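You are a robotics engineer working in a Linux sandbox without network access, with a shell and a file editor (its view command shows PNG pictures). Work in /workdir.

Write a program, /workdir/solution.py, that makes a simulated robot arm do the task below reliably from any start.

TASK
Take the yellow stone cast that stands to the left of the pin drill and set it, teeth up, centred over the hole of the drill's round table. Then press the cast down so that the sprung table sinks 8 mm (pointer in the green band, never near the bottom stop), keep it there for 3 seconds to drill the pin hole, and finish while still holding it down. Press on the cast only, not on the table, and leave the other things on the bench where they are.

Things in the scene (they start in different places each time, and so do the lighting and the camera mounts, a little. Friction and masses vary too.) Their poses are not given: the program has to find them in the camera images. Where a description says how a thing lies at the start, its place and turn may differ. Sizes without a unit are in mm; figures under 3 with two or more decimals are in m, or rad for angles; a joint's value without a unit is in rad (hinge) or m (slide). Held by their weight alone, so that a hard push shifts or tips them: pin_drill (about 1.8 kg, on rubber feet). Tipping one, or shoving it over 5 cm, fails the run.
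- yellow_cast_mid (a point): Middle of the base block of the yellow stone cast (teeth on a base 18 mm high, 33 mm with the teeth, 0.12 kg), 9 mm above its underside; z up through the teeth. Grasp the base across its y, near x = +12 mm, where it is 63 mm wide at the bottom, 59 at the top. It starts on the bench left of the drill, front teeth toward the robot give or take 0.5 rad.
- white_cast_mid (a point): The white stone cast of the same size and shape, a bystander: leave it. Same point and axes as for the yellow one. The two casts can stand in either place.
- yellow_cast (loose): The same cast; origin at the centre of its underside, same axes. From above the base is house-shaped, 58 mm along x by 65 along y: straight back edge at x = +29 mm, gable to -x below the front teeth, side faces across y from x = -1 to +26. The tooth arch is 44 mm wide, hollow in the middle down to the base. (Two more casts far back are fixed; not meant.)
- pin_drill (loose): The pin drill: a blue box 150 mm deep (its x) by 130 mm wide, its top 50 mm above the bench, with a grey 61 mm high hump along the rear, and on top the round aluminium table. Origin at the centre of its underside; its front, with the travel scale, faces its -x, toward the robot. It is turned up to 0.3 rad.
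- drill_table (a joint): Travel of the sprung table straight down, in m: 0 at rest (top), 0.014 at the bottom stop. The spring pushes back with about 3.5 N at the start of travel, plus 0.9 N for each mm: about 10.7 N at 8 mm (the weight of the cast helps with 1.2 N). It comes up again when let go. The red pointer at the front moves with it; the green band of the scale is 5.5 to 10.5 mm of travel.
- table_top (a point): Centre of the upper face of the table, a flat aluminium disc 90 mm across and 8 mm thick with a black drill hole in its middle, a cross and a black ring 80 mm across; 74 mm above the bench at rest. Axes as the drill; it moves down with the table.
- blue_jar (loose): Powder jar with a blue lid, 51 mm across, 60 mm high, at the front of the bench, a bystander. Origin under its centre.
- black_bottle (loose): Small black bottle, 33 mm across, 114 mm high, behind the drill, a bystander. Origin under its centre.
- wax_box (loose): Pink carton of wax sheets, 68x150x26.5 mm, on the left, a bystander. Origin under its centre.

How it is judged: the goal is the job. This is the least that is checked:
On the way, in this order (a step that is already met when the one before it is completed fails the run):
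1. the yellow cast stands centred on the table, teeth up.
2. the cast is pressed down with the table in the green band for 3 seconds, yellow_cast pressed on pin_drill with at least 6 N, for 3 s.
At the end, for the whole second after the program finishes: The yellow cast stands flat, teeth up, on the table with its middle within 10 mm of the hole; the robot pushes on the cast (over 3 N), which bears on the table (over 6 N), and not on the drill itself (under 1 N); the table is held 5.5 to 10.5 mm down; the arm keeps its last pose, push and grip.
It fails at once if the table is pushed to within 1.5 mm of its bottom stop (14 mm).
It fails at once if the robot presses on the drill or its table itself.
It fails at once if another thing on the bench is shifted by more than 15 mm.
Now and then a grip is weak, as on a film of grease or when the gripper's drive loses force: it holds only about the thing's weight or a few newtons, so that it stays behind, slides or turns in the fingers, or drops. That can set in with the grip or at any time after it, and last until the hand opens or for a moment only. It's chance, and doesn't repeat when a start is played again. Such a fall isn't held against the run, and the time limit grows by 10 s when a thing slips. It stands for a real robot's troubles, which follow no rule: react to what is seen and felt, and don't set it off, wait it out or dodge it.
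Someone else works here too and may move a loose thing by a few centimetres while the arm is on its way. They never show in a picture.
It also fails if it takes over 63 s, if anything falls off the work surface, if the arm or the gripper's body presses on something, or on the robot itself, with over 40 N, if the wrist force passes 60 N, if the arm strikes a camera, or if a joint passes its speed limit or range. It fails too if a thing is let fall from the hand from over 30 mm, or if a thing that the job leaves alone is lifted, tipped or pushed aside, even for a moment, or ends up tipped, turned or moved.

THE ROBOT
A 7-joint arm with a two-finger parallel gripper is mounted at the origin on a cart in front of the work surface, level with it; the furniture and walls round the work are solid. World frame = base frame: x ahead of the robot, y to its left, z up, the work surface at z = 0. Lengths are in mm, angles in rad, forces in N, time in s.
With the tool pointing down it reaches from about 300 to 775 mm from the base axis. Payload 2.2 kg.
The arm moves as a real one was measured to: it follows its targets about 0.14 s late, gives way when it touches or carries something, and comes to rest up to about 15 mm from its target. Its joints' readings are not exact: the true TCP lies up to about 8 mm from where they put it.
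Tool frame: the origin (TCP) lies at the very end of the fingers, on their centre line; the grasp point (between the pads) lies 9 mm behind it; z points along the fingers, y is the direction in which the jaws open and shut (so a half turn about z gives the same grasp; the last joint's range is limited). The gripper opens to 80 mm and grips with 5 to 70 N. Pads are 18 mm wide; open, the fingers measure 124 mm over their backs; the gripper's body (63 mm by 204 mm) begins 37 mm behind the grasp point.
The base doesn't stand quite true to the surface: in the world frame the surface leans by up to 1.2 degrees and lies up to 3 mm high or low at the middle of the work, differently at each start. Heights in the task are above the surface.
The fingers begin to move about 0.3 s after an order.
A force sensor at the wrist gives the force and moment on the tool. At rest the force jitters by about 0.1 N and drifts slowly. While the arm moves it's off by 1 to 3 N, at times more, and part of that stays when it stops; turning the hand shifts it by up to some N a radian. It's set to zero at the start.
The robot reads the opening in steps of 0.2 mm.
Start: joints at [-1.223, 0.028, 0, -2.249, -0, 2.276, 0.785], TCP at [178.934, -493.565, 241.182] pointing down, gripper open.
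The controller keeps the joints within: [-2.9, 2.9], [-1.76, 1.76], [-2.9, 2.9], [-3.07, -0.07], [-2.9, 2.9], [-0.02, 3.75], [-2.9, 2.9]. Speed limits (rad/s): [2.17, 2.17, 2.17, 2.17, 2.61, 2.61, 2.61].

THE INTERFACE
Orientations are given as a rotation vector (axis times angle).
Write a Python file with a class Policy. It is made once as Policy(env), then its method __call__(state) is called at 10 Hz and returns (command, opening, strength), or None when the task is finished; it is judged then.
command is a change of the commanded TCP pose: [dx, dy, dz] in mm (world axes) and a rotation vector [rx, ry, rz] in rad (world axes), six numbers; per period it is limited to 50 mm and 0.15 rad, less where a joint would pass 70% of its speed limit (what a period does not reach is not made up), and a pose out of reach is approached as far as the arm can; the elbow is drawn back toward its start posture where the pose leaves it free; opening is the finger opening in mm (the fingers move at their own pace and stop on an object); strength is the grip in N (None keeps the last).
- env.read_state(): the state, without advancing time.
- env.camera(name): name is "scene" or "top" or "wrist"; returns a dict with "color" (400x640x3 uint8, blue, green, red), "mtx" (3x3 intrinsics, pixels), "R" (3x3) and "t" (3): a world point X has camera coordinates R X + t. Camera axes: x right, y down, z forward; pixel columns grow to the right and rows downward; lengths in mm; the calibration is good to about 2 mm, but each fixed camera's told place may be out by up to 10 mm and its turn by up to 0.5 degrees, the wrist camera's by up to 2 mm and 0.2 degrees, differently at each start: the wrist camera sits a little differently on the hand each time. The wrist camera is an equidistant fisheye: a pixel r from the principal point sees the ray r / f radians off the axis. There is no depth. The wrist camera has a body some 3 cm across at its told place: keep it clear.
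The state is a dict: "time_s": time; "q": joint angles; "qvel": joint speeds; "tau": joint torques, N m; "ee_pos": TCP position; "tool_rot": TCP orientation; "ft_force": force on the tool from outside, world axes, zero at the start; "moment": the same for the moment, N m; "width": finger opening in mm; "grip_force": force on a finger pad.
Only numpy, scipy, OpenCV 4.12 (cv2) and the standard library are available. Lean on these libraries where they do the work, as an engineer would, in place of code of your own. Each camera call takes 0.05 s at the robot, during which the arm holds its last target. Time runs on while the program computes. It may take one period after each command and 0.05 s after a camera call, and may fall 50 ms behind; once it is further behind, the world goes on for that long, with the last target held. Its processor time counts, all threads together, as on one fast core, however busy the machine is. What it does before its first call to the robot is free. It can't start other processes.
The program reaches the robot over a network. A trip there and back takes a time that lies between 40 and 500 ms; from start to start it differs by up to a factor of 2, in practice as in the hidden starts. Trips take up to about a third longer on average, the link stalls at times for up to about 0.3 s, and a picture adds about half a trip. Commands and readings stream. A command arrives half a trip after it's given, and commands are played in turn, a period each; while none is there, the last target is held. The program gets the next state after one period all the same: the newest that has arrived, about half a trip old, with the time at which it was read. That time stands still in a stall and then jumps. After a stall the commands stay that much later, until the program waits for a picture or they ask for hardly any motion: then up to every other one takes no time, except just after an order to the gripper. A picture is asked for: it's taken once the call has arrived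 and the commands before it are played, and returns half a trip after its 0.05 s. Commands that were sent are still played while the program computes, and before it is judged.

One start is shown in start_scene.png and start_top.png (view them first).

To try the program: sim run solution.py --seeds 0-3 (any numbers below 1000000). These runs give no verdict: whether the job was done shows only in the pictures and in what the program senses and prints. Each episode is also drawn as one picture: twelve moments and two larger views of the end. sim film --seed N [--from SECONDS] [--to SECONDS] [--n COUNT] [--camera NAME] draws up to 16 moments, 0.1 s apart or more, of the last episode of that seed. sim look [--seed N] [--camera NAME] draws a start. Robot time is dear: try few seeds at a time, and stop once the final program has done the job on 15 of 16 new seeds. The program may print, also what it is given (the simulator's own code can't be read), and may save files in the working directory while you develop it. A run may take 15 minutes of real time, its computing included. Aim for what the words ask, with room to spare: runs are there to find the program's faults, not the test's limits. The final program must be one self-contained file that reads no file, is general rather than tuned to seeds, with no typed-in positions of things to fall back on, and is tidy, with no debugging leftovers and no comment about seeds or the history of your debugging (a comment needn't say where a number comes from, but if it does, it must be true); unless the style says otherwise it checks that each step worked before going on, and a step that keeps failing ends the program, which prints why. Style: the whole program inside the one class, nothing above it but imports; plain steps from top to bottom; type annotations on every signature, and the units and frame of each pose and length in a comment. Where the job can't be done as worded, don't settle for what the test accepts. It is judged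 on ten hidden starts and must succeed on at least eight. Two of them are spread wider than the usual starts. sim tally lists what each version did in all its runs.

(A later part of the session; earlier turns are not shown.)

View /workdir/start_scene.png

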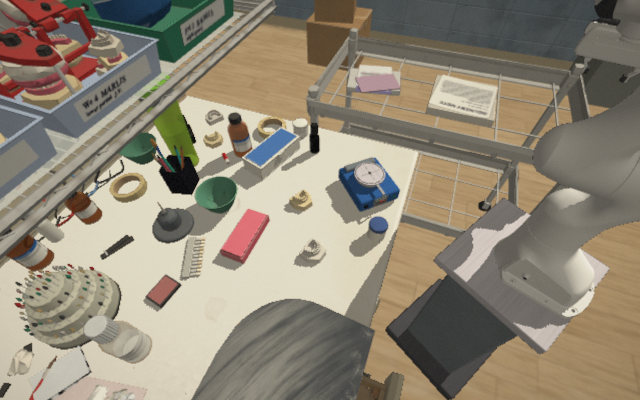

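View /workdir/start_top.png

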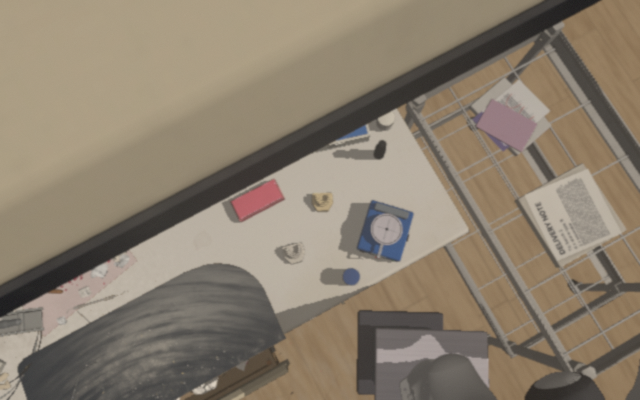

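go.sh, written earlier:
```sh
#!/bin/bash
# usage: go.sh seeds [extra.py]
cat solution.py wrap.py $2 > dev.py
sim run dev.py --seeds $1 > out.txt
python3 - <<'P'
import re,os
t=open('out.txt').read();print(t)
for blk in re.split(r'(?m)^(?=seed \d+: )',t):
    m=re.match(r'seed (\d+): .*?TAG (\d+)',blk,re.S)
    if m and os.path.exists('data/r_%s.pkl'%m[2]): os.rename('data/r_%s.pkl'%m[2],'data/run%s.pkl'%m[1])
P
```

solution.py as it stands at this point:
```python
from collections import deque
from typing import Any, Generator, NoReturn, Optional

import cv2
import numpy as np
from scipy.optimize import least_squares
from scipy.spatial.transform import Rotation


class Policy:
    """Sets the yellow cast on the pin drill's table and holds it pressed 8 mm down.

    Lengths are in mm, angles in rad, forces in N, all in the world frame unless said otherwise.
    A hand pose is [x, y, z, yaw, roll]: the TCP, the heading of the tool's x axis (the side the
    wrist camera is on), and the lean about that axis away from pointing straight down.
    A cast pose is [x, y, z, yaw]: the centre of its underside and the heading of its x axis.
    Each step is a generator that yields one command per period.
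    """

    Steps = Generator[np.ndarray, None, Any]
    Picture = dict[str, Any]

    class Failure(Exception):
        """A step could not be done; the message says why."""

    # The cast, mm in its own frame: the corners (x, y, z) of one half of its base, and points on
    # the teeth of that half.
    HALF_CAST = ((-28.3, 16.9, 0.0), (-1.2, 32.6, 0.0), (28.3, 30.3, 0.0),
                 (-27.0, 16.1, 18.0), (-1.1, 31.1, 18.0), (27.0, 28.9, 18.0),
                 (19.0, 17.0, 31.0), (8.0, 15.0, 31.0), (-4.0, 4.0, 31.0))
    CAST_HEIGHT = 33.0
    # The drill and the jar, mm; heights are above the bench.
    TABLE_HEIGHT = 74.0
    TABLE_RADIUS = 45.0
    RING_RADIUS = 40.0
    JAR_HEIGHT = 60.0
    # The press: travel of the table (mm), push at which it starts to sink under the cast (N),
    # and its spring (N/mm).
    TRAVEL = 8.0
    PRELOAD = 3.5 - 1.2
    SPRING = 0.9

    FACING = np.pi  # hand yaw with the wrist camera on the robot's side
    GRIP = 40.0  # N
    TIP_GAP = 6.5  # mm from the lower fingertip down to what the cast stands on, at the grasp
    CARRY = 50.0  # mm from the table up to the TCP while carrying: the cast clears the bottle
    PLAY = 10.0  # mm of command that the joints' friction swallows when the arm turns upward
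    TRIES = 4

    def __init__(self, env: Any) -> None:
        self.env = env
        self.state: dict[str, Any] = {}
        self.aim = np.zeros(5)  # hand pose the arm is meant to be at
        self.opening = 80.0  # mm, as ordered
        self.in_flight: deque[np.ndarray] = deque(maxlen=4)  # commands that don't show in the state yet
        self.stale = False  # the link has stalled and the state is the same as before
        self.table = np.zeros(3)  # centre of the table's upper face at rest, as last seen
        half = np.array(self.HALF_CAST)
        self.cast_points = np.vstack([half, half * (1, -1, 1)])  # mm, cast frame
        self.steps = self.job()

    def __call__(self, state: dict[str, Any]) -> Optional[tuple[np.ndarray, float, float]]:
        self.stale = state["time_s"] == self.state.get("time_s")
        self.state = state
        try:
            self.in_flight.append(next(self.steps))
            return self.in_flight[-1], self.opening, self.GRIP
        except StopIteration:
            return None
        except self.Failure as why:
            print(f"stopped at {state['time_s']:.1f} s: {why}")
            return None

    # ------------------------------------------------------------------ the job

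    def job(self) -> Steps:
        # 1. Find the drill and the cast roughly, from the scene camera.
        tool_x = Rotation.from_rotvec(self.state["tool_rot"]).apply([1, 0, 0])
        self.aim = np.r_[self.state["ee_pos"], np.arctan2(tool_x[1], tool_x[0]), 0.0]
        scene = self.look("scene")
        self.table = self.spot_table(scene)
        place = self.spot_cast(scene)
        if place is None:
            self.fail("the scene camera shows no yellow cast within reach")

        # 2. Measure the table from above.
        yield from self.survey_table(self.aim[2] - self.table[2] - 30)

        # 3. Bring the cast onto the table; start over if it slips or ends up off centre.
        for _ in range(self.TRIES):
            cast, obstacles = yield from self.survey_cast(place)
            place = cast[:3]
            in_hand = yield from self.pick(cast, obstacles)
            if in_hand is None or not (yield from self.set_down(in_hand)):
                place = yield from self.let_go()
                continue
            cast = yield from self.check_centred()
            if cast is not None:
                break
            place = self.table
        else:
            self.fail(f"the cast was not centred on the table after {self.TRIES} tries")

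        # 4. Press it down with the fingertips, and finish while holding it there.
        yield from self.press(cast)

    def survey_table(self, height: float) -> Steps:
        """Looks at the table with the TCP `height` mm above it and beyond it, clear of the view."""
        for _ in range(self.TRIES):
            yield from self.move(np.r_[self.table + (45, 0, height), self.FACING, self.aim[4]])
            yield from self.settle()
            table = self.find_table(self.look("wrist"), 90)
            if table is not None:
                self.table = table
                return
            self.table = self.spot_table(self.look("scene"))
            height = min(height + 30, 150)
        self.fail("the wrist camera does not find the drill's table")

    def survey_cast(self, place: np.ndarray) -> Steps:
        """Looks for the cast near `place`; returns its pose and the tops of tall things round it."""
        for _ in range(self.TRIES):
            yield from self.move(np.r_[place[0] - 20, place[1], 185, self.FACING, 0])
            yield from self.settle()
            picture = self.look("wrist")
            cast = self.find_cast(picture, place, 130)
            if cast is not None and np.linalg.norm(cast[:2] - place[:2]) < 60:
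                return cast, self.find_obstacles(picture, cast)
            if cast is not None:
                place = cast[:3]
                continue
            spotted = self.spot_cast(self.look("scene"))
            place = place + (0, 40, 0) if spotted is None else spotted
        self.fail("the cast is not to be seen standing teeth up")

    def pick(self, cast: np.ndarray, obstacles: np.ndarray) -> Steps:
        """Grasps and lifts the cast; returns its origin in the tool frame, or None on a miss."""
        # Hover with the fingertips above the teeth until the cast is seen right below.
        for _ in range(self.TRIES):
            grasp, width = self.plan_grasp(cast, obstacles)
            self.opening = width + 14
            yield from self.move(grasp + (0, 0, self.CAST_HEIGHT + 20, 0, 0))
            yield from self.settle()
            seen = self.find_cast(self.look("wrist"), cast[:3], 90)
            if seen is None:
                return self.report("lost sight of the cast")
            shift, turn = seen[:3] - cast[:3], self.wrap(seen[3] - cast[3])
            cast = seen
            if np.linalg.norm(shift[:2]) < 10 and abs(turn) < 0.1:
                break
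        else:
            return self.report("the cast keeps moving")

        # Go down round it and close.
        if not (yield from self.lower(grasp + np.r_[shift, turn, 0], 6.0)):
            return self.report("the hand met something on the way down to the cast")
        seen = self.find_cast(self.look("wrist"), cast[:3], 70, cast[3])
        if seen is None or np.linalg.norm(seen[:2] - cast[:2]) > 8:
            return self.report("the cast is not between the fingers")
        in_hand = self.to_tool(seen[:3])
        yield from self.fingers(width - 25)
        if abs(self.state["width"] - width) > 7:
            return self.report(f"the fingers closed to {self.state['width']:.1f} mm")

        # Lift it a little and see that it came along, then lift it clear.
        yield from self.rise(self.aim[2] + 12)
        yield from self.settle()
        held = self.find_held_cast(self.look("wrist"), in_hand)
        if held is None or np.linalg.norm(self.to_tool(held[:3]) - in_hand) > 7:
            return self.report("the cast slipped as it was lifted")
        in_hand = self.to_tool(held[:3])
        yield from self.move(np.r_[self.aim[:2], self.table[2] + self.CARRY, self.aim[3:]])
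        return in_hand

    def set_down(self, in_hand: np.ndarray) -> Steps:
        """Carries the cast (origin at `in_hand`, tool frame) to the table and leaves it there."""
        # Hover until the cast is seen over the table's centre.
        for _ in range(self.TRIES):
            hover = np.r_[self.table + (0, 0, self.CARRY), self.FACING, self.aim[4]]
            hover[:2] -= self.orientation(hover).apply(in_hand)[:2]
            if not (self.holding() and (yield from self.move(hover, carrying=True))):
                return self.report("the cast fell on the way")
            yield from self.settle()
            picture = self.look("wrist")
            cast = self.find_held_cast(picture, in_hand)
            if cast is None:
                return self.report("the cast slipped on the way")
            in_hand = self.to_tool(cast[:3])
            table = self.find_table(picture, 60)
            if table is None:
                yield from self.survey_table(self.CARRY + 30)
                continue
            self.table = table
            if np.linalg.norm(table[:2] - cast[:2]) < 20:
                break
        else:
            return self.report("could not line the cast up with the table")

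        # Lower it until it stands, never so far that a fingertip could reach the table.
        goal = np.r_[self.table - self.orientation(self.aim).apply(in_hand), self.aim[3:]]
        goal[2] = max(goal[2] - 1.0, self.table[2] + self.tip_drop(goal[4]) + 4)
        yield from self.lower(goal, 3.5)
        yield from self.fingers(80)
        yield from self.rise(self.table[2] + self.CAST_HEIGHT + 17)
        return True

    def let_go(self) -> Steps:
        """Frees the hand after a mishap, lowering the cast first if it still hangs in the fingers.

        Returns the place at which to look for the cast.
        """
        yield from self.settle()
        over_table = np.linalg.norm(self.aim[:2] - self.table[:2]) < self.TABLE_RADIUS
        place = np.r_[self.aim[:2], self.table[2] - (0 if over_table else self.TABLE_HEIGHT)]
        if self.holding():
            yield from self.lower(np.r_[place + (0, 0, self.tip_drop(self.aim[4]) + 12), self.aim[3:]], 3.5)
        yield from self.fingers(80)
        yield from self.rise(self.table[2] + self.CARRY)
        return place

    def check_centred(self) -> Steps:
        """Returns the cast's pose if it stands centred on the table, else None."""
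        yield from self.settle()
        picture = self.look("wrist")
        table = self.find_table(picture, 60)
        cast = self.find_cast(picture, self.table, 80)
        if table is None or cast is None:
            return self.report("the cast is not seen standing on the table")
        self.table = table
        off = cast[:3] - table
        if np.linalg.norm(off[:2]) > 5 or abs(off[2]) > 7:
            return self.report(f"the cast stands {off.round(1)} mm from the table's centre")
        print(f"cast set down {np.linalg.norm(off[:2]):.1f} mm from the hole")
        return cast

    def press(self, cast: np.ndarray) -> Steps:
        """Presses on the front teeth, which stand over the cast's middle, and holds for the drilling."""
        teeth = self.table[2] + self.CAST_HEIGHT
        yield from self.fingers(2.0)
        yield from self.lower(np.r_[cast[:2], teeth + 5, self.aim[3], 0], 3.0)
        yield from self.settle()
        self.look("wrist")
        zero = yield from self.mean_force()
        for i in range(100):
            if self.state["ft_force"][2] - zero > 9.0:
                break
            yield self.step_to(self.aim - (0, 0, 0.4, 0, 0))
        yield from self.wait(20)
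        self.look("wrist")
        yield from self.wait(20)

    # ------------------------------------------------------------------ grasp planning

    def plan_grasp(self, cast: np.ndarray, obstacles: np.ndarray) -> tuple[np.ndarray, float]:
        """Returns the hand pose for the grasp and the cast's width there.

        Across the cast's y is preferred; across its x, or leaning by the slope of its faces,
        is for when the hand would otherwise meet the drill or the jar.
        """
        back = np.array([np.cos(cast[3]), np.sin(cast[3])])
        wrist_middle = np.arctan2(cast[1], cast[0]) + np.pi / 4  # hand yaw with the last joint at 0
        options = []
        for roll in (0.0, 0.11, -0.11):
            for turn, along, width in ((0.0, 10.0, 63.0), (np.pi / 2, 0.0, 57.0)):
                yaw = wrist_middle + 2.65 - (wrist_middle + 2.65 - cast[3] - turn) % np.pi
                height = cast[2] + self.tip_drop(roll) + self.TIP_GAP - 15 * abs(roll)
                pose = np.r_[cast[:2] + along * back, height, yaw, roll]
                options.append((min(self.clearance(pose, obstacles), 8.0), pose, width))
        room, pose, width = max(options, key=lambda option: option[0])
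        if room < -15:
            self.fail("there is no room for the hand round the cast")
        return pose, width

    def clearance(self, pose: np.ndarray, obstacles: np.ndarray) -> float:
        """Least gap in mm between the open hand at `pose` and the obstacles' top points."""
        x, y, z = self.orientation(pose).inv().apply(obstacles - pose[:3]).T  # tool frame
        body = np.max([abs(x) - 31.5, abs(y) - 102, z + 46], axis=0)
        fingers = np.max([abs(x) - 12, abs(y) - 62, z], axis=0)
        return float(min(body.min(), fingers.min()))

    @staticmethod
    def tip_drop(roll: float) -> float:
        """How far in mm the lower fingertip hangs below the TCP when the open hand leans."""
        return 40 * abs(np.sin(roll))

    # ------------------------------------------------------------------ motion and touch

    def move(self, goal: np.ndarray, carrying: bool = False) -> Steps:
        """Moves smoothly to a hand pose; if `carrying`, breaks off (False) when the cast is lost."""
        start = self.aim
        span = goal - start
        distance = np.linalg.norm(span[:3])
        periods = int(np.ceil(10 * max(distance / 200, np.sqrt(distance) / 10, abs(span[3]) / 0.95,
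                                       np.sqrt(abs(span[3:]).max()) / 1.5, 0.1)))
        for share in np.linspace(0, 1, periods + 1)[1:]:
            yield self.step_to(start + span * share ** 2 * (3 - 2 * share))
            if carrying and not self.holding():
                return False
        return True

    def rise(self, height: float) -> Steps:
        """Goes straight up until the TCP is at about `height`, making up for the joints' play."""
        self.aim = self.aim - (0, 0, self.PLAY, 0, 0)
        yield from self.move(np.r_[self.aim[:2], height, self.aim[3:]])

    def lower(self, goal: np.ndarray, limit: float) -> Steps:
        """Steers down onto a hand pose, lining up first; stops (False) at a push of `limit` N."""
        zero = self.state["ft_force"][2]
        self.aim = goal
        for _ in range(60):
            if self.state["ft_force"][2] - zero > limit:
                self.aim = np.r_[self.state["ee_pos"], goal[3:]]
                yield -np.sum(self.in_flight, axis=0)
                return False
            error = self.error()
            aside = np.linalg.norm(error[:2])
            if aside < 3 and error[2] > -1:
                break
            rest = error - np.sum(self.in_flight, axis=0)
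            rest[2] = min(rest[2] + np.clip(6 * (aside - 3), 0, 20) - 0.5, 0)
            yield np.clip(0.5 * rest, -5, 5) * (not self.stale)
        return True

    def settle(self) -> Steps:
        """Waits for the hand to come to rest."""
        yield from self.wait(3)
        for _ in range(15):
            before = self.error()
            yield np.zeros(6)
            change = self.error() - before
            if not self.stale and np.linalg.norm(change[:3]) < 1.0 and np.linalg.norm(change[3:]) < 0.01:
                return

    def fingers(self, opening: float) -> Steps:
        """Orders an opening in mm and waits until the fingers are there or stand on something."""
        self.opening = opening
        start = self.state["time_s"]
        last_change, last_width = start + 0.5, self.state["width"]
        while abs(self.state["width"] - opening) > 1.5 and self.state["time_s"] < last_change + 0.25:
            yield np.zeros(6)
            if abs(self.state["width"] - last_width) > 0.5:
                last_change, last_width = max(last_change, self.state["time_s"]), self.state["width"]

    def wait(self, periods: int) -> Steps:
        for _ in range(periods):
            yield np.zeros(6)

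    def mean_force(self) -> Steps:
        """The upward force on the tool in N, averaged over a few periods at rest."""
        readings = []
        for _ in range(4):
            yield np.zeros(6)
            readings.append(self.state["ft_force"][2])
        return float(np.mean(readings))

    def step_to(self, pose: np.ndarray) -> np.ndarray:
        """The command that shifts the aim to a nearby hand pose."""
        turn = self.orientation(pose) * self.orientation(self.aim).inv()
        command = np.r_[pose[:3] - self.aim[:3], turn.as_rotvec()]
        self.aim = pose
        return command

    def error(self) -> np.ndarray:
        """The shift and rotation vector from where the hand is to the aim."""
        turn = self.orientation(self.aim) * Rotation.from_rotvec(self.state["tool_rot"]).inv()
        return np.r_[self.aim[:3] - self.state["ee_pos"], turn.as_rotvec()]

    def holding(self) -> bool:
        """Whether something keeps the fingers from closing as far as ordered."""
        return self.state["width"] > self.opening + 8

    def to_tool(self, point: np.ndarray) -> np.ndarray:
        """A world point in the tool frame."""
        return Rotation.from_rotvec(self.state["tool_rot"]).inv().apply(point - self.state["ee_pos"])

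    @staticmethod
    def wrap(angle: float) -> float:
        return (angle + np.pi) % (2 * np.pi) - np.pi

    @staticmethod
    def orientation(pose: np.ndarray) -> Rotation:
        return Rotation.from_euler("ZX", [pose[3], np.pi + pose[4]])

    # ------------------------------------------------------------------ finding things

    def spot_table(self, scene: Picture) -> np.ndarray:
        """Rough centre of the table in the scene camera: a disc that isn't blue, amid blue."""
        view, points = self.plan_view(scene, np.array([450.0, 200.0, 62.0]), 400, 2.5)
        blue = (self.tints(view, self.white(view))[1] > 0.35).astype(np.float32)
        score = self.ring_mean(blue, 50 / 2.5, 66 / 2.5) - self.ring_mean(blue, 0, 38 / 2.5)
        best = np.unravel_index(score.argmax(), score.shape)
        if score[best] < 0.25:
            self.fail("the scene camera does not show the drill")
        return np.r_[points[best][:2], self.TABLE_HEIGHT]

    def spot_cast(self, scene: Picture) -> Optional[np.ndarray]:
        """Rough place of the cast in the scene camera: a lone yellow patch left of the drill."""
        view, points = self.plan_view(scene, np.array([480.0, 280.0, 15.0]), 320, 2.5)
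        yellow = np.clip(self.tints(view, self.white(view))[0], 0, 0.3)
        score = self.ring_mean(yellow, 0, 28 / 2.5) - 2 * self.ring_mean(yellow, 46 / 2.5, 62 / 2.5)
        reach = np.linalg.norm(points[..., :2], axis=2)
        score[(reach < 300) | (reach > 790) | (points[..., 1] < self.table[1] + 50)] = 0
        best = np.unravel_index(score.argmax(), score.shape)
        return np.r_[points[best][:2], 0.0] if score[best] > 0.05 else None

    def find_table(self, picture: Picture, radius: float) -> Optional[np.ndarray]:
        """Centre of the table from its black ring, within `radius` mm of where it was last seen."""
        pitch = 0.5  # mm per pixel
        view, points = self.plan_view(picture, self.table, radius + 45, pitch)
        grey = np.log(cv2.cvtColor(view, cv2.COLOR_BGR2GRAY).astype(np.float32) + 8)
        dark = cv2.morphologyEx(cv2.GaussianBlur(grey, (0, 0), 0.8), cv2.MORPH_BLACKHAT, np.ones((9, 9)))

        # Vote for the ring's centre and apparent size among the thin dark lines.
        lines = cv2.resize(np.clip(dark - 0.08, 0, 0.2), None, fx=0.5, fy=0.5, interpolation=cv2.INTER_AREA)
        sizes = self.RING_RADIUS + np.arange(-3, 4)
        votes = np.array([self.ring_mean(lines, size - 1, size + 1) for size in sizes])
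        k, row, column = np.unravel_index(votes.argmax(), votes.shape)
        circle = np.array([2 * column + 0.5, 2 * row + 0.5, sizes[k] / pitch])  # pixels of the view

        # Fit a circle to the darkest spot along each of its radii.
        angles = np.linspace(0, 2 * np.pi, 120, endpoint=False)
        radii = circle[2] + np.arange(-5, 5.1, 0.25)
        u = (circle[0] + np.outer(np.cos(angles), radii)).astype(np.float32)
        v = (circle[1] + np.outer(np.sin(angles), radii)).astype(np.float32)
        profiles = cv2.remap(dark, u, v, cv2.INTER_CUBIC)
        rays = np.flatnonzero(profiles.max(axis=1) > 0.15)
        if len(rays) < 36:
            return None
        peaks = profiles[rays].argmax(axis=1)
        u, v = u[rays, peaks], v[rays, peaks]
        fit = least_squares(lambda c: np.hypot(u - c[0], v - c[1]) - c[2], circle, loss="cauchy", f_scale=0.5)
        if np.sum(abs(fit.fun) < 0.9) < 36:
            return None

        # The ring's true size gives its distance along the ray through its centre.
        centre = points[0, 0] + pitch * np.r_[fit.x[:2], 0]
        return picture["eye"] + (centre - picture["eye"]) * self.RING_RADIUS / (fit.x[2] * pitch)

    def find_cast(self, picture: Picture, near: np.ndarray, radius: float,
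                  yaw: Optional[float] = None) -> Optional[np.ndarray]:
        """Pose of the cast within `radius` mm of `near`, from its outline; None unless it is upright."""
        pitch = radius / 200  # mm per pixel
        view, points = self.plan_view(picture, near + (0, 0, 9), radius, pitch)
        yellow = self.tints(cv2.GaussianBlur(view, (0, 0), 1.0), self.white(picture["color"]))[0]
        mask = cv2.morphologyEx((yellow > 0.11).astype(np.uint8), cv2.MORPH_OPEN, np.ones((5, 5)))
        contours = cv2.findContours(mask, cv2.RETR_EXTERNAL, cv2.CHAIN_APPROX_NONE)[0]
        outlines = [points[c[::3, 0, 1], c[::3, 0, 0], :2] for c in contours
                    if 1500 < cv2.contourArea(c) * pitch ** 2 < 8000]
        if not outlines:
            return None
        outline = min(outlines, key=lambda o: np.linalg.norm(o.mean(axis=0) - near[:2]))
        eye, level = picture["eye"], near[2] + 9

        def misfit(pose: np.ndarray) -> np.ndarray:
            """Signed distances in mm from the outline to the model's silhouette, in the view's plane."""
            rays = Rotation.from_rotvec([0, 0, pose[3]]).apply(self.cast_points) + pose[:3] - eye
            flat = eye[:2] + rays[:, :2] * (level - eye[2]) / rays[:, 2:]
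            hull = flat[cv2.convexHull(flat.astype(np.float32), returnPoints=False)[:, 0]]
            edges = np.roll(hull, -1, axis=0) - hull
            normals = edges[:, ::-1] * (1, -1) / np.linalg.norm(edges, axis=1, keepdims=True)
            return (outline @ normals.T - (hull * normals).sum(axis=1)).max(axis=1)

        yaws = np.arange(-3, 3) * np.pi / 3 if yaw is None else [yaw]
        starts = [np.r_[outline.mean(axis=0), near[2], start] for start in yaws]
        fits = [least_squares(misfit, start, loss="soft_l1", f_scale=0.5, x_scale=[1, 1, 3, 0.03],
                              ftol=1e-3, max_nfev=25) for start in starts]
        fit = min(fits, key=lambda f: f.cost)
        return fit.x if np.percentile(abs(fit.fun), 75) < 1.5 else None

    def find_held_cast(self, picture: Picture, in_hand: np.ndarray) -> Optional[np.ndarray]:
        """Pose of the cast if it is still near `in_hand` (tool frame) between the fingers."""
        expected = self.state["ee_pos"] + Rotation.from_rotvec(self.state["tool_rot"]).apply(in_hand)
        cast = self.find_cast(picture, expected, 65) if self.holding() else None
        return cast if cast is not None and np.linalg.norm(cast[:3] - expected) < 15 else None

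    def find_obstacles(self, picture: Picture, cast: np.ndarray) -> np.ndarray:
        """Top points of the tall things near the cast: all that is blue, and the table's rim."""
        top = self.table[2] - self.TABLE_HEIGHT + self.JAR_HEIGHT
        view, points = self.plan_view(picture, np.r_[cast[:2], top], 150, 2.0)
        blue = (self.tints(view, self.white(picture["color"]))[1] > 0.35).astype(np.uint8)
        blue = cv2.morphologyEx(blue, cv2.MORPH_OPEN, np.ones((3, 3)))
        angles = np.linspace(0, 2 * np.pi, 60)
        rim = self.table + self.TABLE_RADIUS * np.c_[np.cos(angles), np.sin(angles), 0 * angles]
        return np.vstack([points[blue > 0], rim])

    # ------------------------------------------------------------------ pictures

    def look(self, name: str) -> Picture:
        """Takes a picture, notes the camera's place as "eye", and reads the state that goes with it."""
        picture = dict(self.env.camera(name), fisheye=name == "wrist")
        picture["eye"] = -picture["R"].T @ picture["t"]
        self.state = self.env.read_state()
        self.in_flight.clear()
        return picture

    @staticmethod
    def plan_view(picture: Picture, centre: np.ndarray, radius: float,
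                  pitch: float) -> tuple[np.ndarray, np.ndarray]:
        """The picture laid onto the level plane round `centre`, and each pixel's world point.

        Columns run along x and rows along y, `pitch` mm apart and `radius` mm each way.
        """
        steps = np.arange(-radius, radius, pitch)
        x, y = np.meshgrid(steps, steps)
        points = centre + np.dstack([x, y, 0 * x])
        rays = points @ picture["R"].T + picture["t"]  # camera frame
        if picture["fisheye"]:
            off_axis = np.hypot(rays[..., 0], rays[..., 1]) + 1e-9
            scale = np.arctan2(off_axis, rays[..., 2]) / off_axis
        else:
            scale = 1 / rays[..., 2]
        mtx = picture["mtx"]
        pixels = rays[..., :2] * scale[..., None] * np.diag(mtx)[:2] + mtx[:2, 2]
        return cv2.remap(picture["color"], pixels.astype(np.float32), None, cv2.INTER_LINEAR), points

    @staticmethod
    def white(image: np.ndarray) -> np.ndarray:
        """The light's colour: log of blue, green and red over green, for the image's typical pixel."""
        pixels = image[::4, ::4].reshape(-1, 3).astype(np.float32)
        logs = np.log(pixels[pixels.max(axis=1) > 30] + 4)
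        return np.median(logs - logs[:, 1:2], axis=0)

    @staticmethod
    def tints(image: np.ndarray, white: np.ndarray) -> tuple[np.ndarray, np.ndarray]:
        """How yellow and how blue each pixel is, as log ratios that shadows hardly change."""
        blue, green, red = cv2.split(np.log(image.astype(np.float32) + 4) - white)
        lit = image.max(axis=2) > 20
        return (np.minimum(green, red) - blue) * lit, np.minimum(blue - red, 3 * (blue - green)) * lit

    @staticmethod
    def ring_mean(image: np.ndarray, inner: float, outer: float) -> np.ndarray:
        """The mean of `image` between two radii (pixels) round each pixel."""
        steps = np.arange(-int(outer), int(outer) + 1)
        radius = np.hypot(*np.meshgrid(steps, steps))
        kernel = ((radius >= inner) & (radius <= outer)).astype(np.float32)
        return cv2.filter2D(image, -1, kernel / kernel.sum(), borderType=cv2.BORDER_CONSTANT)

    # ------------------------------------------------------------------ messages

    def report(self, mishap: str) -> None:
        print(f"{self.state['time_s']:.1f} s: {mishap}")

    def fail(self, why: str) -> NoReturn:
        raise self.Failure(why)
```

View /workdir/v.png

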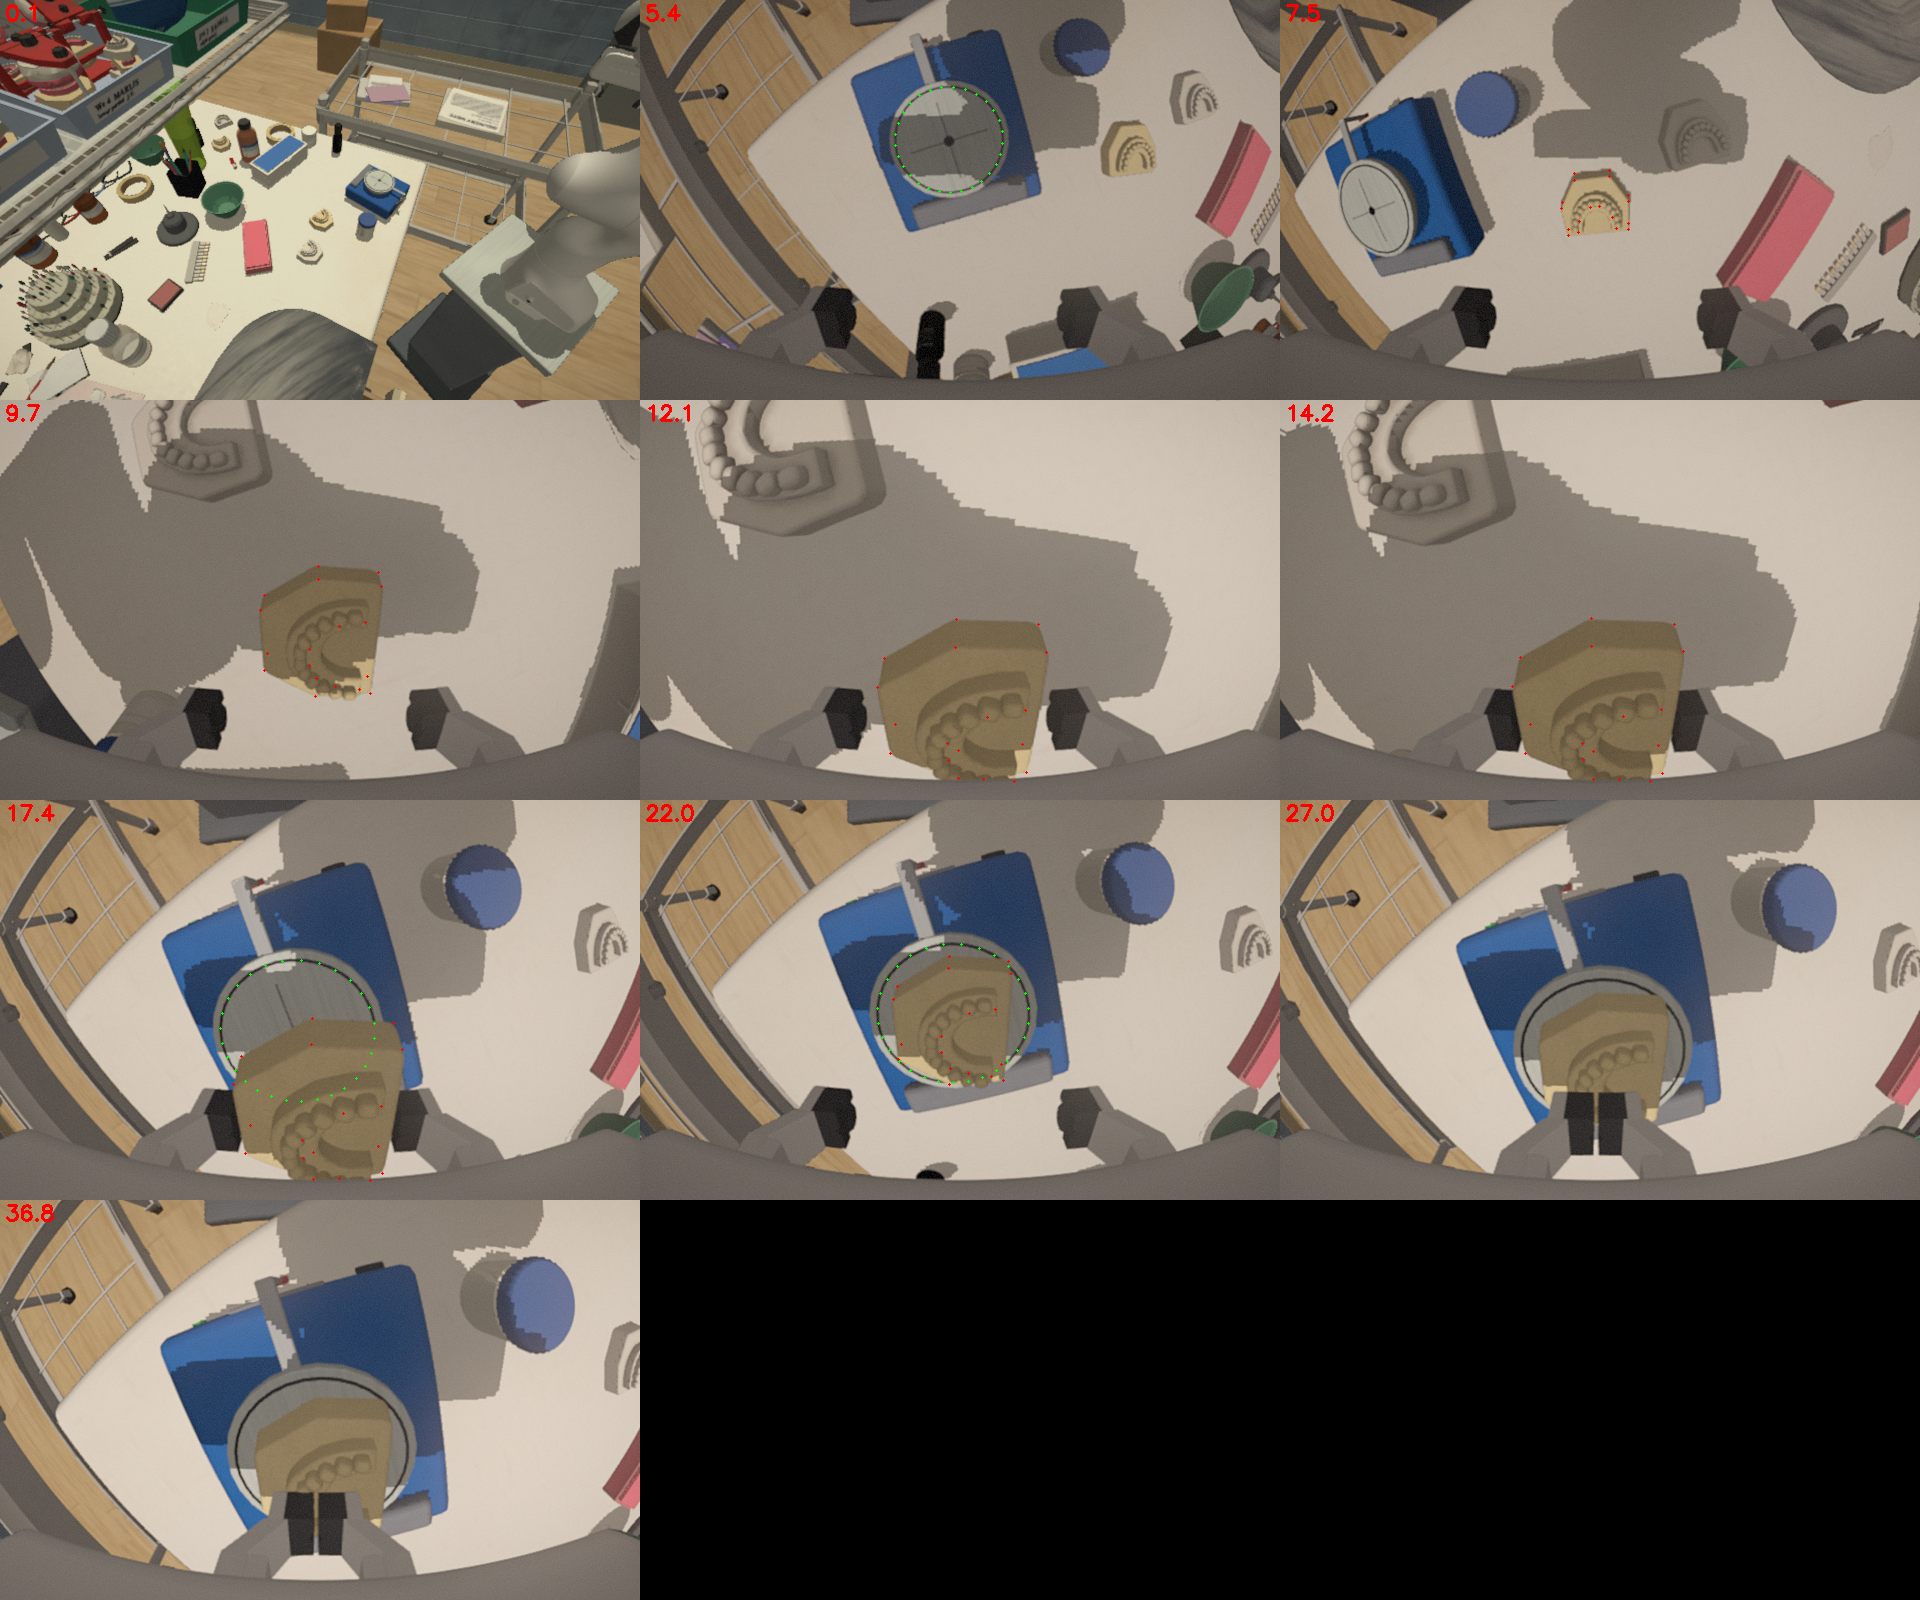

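```bash
cd /workdir; python3 - <<'E'
s=open('solution.py').read()
def between(a,b,new):
    global s
    i=s.index(a);j=s.index(b,i);s=s[:i]+new+s[j:]
def rep(a,b):
    global s
    assert a in s,a
    s=s.replace(a,b)
between("    def press(","    # ------------------------------------------------------------------ grasp pl",'''    def press(self, cast: np.ndarray) -> Steps:
        """Presses on the front teeth, over the cast's middle, and holds; True once the hole is drilled."""
        # Shut the fingers and bring their tips just over the teeth.
        teeth = self.table[2] + self.CAST_HEIGHT
        self.opening = 2.0
        yield from self.wait(7)
        yield from self.lower(np.r_[cast[:2], teeth + 4, self.aim[3], 0], 3.0)
        yield from self.settle()
        if self.state["width"] > 6:
            return self.report("the fingers did not shut")
        zero = yield from self.mean_force()

        # Creep down. The spring's preload stops the hand on the teeth before the table yields,
        # so the height at which the push sets in is the height at which the travel starts.
        touch = None
        while (push := self.state["ft_force"][2] - zero) < self.PRELOAD + 0.7:
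            height = self.state["ee_pos"][2]
            if height < teeth - 12 or self.aim[2] < teeth - 25:
                return self.report("the fingertips did not meet the teeth")
            if push < self.PRELOAD / 2 or touch is None:
                touch = height if push >= self.PRELOAD / 2 else None
            yield self.step_to(self.aim - (0, 0, 0.8 * (not self.stale), 0, 0))
        if touch is None:
            touch = self.state["ee_pos"][2]

        # Sink the table and keep it there. The arm gives way by about half of what is ordered.
        # The joints tell the travel, and the spring's push must bear it out.
        start, since = self.state["time_s"], None
        while since is None or self.state["time_s"] < since + self.DRILLING + 0.5:
            travel = touch - self.state["ee_pos"][2]
            push = 0.6 * push + 0.4 * (self.state["ft_force"][2] - zero)
            by_spring = (push - self.PRELOAD) / self.SPRING
            if abs(travel - self.TRAVEL) > 1.0:
                since = None
            elif since is None:
                since = self.state["time_s"]
            if abs(by_spring - travel) > 2.5 or self.state["time_s"] > start + 12:
                return self.report(f"a push of {push:.1f} N at a travel of {travel:.1f} mm is not right")
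            rest = self.TRAVEL - travel + 0.5 * sum(command[2] for command in self.in_flight)
            yield self.step_to(self.aim - (0, 0, np.clip(0.4 * rest, 0, 1.2) * (not self.stale), 0, 0))
        print(f"held {travel:.1f} mm down with {push:.1f} N for {self.state['time_s'] - since:.1f} s")
        return True

''')
between("        # 3. Bring the cast","    def survey_table",'''        # Whenever a step goes wrong, start over from wherever the cast then is.
        for _ in range(self.TRIES):
            # 3. Measure the cast from above and pick it up.
            cast, obstacles = yield from self.survey_cast(place)
            in_hand = yield from self.pick(cast, obstacles)

            # 4. Set it on the table.
            if in_hand is None or not (yield from self.set_down(in_hand)):
                place = yield from self.let_go()
                continue

            # 5. If it stands centred, press it down, and finish while holding it there.
            for _ in range(self.TRIES):
                cast = yield from self.check_centred()
                if cast is None:
                    break
                if (yield from self.press(cast)):
                    return
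                yield from self.back_off()
            else:
                self.fail(f"the press did not work in {self.TRIES} tries")
            place = self.table
        self.fail(f"the cast was not centred on the table after {self.TRIES} tries")

''')
rep('''    def check_centred(''','''    def back_off(self) -> Steps:
        """Takes the fingertips off the cast and opens them, so that the camera sees it whole."""
        yield from self.rise(self.table[2] + self.CAST_HEIGHT + 17)
        yield from self.fingers(80)

    def check_centred(''')
rep('''    SPRING = 0.9
''','''    SPRING = 0.9
    DRILLING = 3.0  # s
''')
rep('''            if self.state["ft_force"][2] - zero > limit:
                self.aim = np.r_[self.state["ee_pos"], goal[3:]]
                yield -np.sum(self.in_flight, axis=0)
                return False
''','''            if self.state["ft_force"][2] - zero > limit:
                yield from self.wait(2)  # the sensor is only to be trusted at rest
                if (yield from self.mean_force()) - zero > limit:
                    self.aim = np.r_[self.state["ee_pos"], goal[3:]]
                    return False
''')
rep("TIP_GAP = 6.5","TIP_GAP = 7.5")
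rep("max(goal[2] - 1.0, self.table[2] + self.tip_drop(goal[4]) + 4)","max(goal[2] - 2.5, self.table[2] + self.tip_drop(goal[4]) + 5)")
rep("yield from self.lower(goal, 3.5)","yield from self.lower(goal, 3.0)")
open('solution.py','w').write(s)
E
./go.sh 2-9
```

```text
seed 2: ran (41.62 s, 0.06 s of it while the program computed)
  peaks (forces smoothed over 0.04 s; joint_speed as a share of its limit): {'wrist_N': 0.83, 'joint_speed': 0.32}; upsets: ['yellow_cast was moved 19 mm at 7.0 s']
  printed:
    TAG 1799221800602046
     5.4 table [552.7  163.45  72.23]
     8.1 cast [484.33 440.39  -6.63  -0.11] ee [438.37 452.43 183.26] w 80.0 g 0.0
      grasp [494.27 439.28   0.87   3.03   0.  ] 63.0 room 120.6
     10.2 cast [481.71 441.2   -2.3   -0.11] ee [492.41 433.21  52.93] w 77.0 g 0.0
     12.5 cast None ee [491.81 440.33   5.78] w 77.0 g 0.0
    12.5 s: the cast is not between the fingers
     16.3 cast [483.01 440.53  -6.29  -0.11] ee [482.84 448.48 187.89] w 80.0 g 0.0
      grasp [492.95 439.45   1.21   3.03   0.  ] 63.0 room 120.9
     18.5 cast [481.93 440.84  -2.48  -0.11] ee [493.76 441.22  62.21] w 77.0 g 0.0
     21.2 cast None ee [492.4  439.96   4.74] w 77.0 g 0.0
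    21.2 s: the cast is not between the fingers
     25.1 cast [483.05 440.59  -6.33  -0.12] ee [482.78 447.48 187.2 ] w 80.0 g 0.0
      grasp [492.99 439.42   1.17   3.02   0.  ] 63.0 room 120.1
     27.1 cast [481.84 440.89  -2.3   -0.12] ee [493.72 440.16  61.6 ] w 77.0 g 0.0
     29.6 cast None ee [492.56 439.17   5.25] w 77.0 g 0.0
    29.6 s: the cast is not between the fingers
     33.5 cast [483.07 440.44  -6.4   -0.11] ee [480.81 450.29 187.51] w 80.0 g 0.0
      grasp [493.01 439.33   1.1    3.03   0.  ] 63.0 room 120.5
     35.4 cast [481.86 440.81  -2.48  -0.11] ee [491.87 442.17  62.44] w 77.0 g 0.0
     38.1 cast None ee [491.98 439.94   5.51] w 77.0 g 0.0
    38.1 s: the cast is not between the fingers
    stopped at 40.2 s: the cast was not centred on the table after 4 tries
seed 3: stopped at 63.00 s: out of time (63.0 s, 0.28 s of it while the program computed)
  peaks (forces smoothed over 0.04 s; joint_speed as a share of its limit): {'wrist_N': 1.97, 'joint_speed': 0.7}; upsets: ['yellow_cast was moved 25 mm at 6.0 s']
  printed:
    TAG 1799221800609156
     5.4 table [484.01  74.52  72.37]
     8.0 cast [592.96 323.19  -5.09  -0.73] ee [587.65 294.77 182.42] w 80.0 g 0.0
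      grasp [592.96 323.19   5.15   0.84  -0.11] 57.0 room 4.2
     11.1 cast [591.13 323.11  -2.3   -0.74] ee [588.62 319.19  58.01] w 71.0 g 0.0
     13.5 cast [590.77 323.37  -0.44  -0.77] ee [591.41 323.14   8.49] w 71.0 g 0.0
     15.8 cast [597.77 327.23  10.61  -0.77] ee [598.42 326.87  19.07] w 54.8 g 39.2
     20.0 cast None ee [496.82  78.88 120.57] w 54.8 g 39.2
    20.0 s: the cast slipped on the way
     26.3 cast [484.67  74.58  66.42   1.58] ee [476.76  79.53 190.58] w 80.0 g 0.0
      grasp [484.57  84.58  73.92   1.58   0.  ] 63.0 room 1.5
     28.7 cast [483.29  74.85  68.13   1.58] ee [485.39  86.05 138.6 ] w 77.0 g 0.0
     31.2 cast [483.41  75.09  68.81   1.58] ee [483.75  84.91  76.24] w 77.0 g 0.0
     33.5 cast [486.59  75.93  78.92   1.58] ee [486.98  85.6   86.3 ] w 61.6 g 39.4
     36.4 cast None ee [479.43  75.95 120.97] w 61.6 g 39.4
    36.4 s: the cast slipped on the way
     41.9 cast [484.9   73.92  66.84  -3.15] ee [468.12  75.37 190.94] w 80.0 g 0.0
      grasp [474.9   73.99  74.34   3.13   0.  ] 63.0 room 2.0
     43.6 cast [484.4   74.46  68.6   -3.15] ee [477.45  73.35 137.75] w 77.0 g 0.0
     46.1 cast [484.51  74.94  68.84  -3.15] ee [474.97  74.29  76.71] w 77.0 g 0.0
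     48.4 cast [487.38  74.05  79.16  -3.15] ee [478.14  74.67  86.74] w 61.6 g 39.4
     49.7 cast None ee [479.08  74.67 123.17] w 61.6 g 39.4
    49.7 s: the cast slipped on the way
     55.7 cast [484.68  74.09  66.99  -3.14] ee [468.13  75.67 189.72] w 80.0 g 0.0
      grasp [474.68  74.08  74.49   3.14   0.  ] 63.0 room 2.1
     57.4 cast [484.29  74.56  68.6   -3.15] ee [476.46  75.82 136.62] w 77.0 g 0.0
     59.9 cast [484.3   75.08  68.88  -3.15] ee [474.62  74.74  76.63] w 77.0 g 0.0
     62.1 cast [487.31  74.51  78.93  -3.15] ee [477.81  75.13  86.55] w 61.6 g 39.4
seed 4: ran (41.33 s, 0.07 s of it while the program computed)
  peaks (forces smoothed over 0.04 s; joint_speed as a share of its limit): {'wrist_N': 1.0, 'joint_speed': 0.35}
  printed:
    TAG 1799221800437021
     5.6 table [517.86  78.13  75.87]
     8.2 cast [492.98 356.74  -0.59  -0.13] ee [474.23 348.11 183.68] w 80.0 g 0.0
      grasp [502.9  355.46   6.91   3.01   0.  ] 63.0 room 126.2
     10.1 cast [493.21 357.66  -2.94  -0.13] ee [500.23 350.21  59.11] w 77.0 g 0.0
     12.7 cast None ee [503.   356.61   4.85] w 77.0 g 0.0
    12.7 s: the cast is not between the fingers
     16.4 cast [493.   356.71  -0.86  -0.13] ee [494.78 362.25 187.49] w 80.0 g 0.0
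      grasp [502.92 355.43   6.64   3.01   0.  ] 63.0 room 126.2
     18.2 cast [493.22 357.42  -2.51  -0.13] ee [504.02 355.68  67.29] w 77.0 g 0.0
     20.9 cast None ee [503.3  356.17   5.4 ] w 77.0 g 0.0
    20.9 s: the cast is not between the fingers
     24.6 cast [493.02 356.62  -0.83  -0.13] ee [493.24 364.34 187.61] w 80.0 g 0.0
      grasp [502.94 355.33   6.67   3.01   0.  ] 63.0 room 126.0
     26.4 cast [493.24 357.38  -2.73  -0.12] ee [502.93 357.42  67.36] w 77.0 g 0.0
     29.2 cast None ee [503.24 356.07   4.96] w 77.0 g 0.0
    29.2 s: the cast is not between the fingers
     33.0 cast [492.93 356.64  -0.8   -0.13] ee [494.98 361.8  187.45] w 80.0 g 0.0
      grasp [502.84 355.36   6.7    3.01   0.  ] 63.0 room 126.0
     34.9 cast [493.18 357.43  -2.32  -0.13] ee [504.42 355.29  67.18] w 77.0 g 0.0
     37.8 cast None ee [503.01 356.39   5.34] w 77.0 g 0.0
    37.8 s: the cast is not between the fingers
    stopped at 39.9 s: the cast was not centred on the table after 4 tries
seed 5: ran (40.79 s, 0.07 s of it while the program computed)
  peaks (forces smoothed over 0.04 s; joint_speed as a share of its limit): {'wrist_N': 10.82, 'joint_speed': 0.46}
  printed:
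    TAG 1799221800373169
     5.6 table [583.83 125.97  69.79]
     7.9 cast [436.49 237.67  -7.16  -0.68] ee [430.95 236.27 178.96] w 80.0 g 0.0
      grasp [444.28 231.4    3.08   2.46   0.11] 63.0 room 1.3
     9.8 cast [436.46 239.29  -7.01  -0.7 ] ee [440.99 227.61  55.62] w 77.0 g 0.0
     12.3 cast None ee [444.7  232.66   3.72] w 77.0 g 0.2
    12.3 s: the cast is not between the fingers
     16.1 cast [436.49 237.72  -7.35  -0.68] ee [435.13 238.15 187.06] w 80.0 g 0.0
      grasp [444.27 231.44   2.9    2.46   0.11] 63.0 room 1.2
     18.0 cast [436.29 239.08  -6.9   -0.69] ee [445.21 232.68  62.61] w 77.0 g 0.0
     20.6 cast None ee [444.05 233.08   3.66] w 77.0 g 0.0
    20.6 s: the cast is not between the fingers
     24.3 cast [436.53 237.7   -7.64  -0.68] ee [434.46 236.41 187.65] w 80.0 g 0.0
      grasp [444.31 231.42   2.6    2.46   0.11] 63.0 room 0.7
     26.3 cast [436.32 239.04  -7.01  -0.69] ee [445.9  231.36  62.36] w 77.0 g 0.0
     28.8 cast None ee [443.99 233.38   3.66] w 77.0 g 0.2
    28.8 s: the cast is not between the fingers
     32.6 cast [436.55 237.73  -7.27  -0.68] ee [434.15 239.54 186.87] w 80.0 g 0.0
      grasp [444.32 231.44   2.97   2.46   0.11] 63.0 room 1.1
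     34.6 cast [436.33 239.07  -6.89  -0.69] ee [444.27 234.42  62.57] w 77.0 g 0.0
     37.1 cast None ee [444.27 232.89   3.67] w 77.0 g 0.0
    37.1 s: the cast is not between the fingers
    stopped at 39.3 s: the cast was not centred on the table after 4 tries
seed 6: ran (40.84 s, 0.1 s of it while the program computed)
  peaks (forces smoothed over 0.04 s; joint_speed as a share of its limit): {'wrist_N': 0.93, 'joint_speed': 0.33}
  printed:
    TAG 1799221832134210
     5.6 table [479.89 141.47  77.32]
     8.0 cast [371.67 345.56   1.16   0.18] ee [368.66 347.88 181.15] w 80.0 g 0.0
      grasp [381.52 347.31   8.66   3.32   0.  ] 63.0 room 11.8
     9.8 cast [370.62 346.51   1.93   0.18] ee [377.75 343.59  61.65] w 77.0 g 0.0
     12.4 cast None ee [380.97 347.86   9.58] w 77.0 g 0.0
    12.4 s: the cast is not between the fingers
     16.1 cast [371.52 345.47   1.4    0.18] ee [371.75 353.76 187.  ] w 80.0 g 0.0
      grasp [381.36 347.24   8.9    3.32   0.  ] 63.0 room 11.8
     18.2 cast [370.63 346.26   2.31   0.18] ee [380.12 349.03  69.92] w 77.0 g 0.0
     21.0 cast None ee [380.77 347.8    9.75] w 77.0 g 0.0
    21.0 s: the cast is not between the fingers
     24.7 cast [371.5  345.39   1.41   0.17] ee [372.42 352.9  186.62] w 80.0 g 0.0
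      grasp [381.35 347.12   8.91   3.32   0.  ] 63.0 room 11.8
     26.5 cast [370.61 346.31   2.41   0.18] ee [381.89 347.85  68.69] w 77.0 g 0.0
     29.1 cast None ee [380.46 348.36  10.34] w 77.0 g 0.0
    29.1 s: the cast is not between the fingers
     32.9 cast [371.65 345.32   1.01   0.18] ee [369.18 356.47 187.12] w 80.0 g 0.0
      grasp [381.49 347.11   8.51   3.32   0.  ] 63.0 room 11.8
     34.7 cast [370.63 346.23   2.21   0.18] ee [379.78 350.34  68.81] w 77.0 g 0.0
     37.3 cast None ee [380.69 348.12  10.16] w 77.0 g 0.0
    37.3 s: the cast is not between the fingers
    stopped at 39.4 s: the cast was not centred on the table after 4 tries
seed 7: ran (41.23 s, 0.22 s of it while the program computed)
  peaks (forces smoothed over 0.04 s; joint_speed as a share of its limit): {'wrist_N': 0.77, 'joint_speed': 0.36}
  printed:
    TAG 1799221832229904
     5.4 table [465.77  55.15  72.14]
     7.8 cast [558.08 287.65  -3.71  -0.13] ee [527.47 285.09 182.65] w 80.0 g 0.0
      grasp [567.99 286.33   3.79   3.01   0.  ] 63.0 room 47.1
     9.8 cast [556.49 288.27  -1.    -0.15] ee [564.64 281.67  55.81] w 77.0 g 0.0
     12.8 cast None ee [566.36 287.04   5.65] w 77.0 g 0.0
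    12.8 s: the cast is not between the fingers
     16.4 cast [557.27 287.43  -1.68  -0.14] ee [559.07 291.82 186.18] w 80.0 g 0.0
      grasp [567.17 286.04   5.82   3.     0.  ] 63.0 room 44.4
     18.5 cast [556.44 288.03  -0.52  -0.15] ee [568.67 286.14  65.23] w 77.0 g 0.0
     21.1 cast None ee [566.64 286.6    7.5 ] w 77.0 g 0.0
    21.1 s: the cast is not between the fingers
     24.9 cast [557.33 287.39  -2.    -0.14] ee [558.2  293.43 187.6 ] w 80.0 g 0.0
      grasp [567.23 285.99   5.5    3.     0.  ] 63.0 room 44.4
     26.8 cast [556.47 287.99  -0.61  -0.14] ee [568.14 287.64  66.34] w 77.0 g 0.0
     29.4 cast None ee [566.43 287.1    7.44] w 77.0 g 0.0
    29.4 s: the cast is not between the fingers
     33.1 cast [557.39 287.39  -2.07  -0.14] ee [558.87 292.16 187.63] w 80.0 g 0.0
      grasp [567.29 286.     5.43   3.     0.  ] 63.0 room 44.4
     35.2 cast [556.51 287.97  -0.54  -0.14] ee [568.98 286.23  66.28] w 77.0 g 0.0
     37.7 cast None ee [566.78 286.47   7.52] w 77.0 g 0.0
    37.7 s: the cast is not between the fingers
    stopped at 39.8 s: the cast was not centred on the table after 4 tries
seed 8: ran (36.38 s, 0.22 s of it while the program computed)
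  peaks (forces smoothed over 0.04 s; joint_speed as a share of its limit): {'wrist_N': 9.91, 'joint_speed': 0.6}; upsets: ['yellow_cast was moved 16 mm at 6.8 s']
  printed:
    TAG 1799221832741374
     5.6 table [530.69 278.3   74.44]
     7.8 cast [479.06 427.16  -1.4    0.08] ee [470.33 407.33 178.98] w 80.0 g 0.0
      grasp [479.06 427.16   6.1    1.65   0.  ] 57.0 room 28.3
     10.0 cast [477.9  427.    -3.28   0.08] ee [476.2  420.88  59.19] w 71.0 g 0.0
     12.6 cast [477.61 427.03  -2.06   0.08] ee [477.68 427.12   4.48] w 71.0 g 0.0
     14.5 cast [482.28 432.73   9.02   0.07] ee [483.7  432.52  15.41] w 55.2 g 39.6
     17.9 cast [539.59 285.76 117.57   1.55] ee [539.96 287.01 123.89] w 55.2 g 39.6
     17.9 table [530.44 278.39  74.46]
     22.8 table [530.33 278.36  74.17]
     22.8 cast [530.23 277.79  71.67   1.57] ee [540.3  283.94 130.09] w 80.0 g 0.0
    cast set down 0.6 mm from the hole
    held 8.0 mm down with 9.1 N for 3.5 s
seed 9: ran (34.53 s, 0.22 s of it while the program computed)
  peaks (forces smoothed over 0.04 s; joint_speed as a share of its limit): {'wrist_N': 9.75, 'joint_speed': 0.53}; upsets: ['yellow_cast was moved 22 mm at 6.5 s']
  printed:
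    TAG 1799221860512100
     5.3 table [426.46 238.78  74.94]
     7.6 cast [357.64 389.66  -8.72   0.48] ee [346.43 401.3  185.1 ] w 80.0 g 0.0
      grasp [357.64 389.66   1.52   2.05   0.11] 57.0 room 12.7
     9.4 cast [356.29 389.89  -2.82   0.48] ee [357.11 382.76  54.28] w 71.0 g 0.0
     11.8 cast [356.18 389.74  -1.03   0.47] ee [356.27 390.13   8.01] w 71.0 g 0.0
     13.7 cast [360.25 395.25   8.01   0.47] ee [360.14 395.49  16.8 ] w 54.6 g 39.4
     16.8 cast [429.27 250.73 113.89   1.53] ee [428.71 250.73 123.21] w 54.6 g 39.4
     16.8 table [426.59 239.38  75.64]
     21.4 table [426.49 239.23  74.78]
     21.4 cast [425.61 239.05  71.63   1.58] ee [435.75 243.14 130.92] w 80.0 g 0.0
    cast set down 0.9 mm from the hole
    held 8.0 mm down with 9.3 N for 3.5 s
seed 2 drawn, picture: /workdir/pics/film_37_2.png
seed 3 drawn, picture: /workdir/pics/film_37_3.png
seed 4 drawn, picture: /workdir/pics/film_37_4.png
seed 5 drawn, picture: /workdir/pics/film_37_5.png
seed 6 drawn, picture: /workdir/pics/film_37_6.png
seed 7 drawn, picture: /workdir/pics/film_37_7.png
seed 8 drawn, picture: /workdir/pics/film_37_8.png
seed 9 drawn, picture: /workdir/pics/film_37_9.png
8 run
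```

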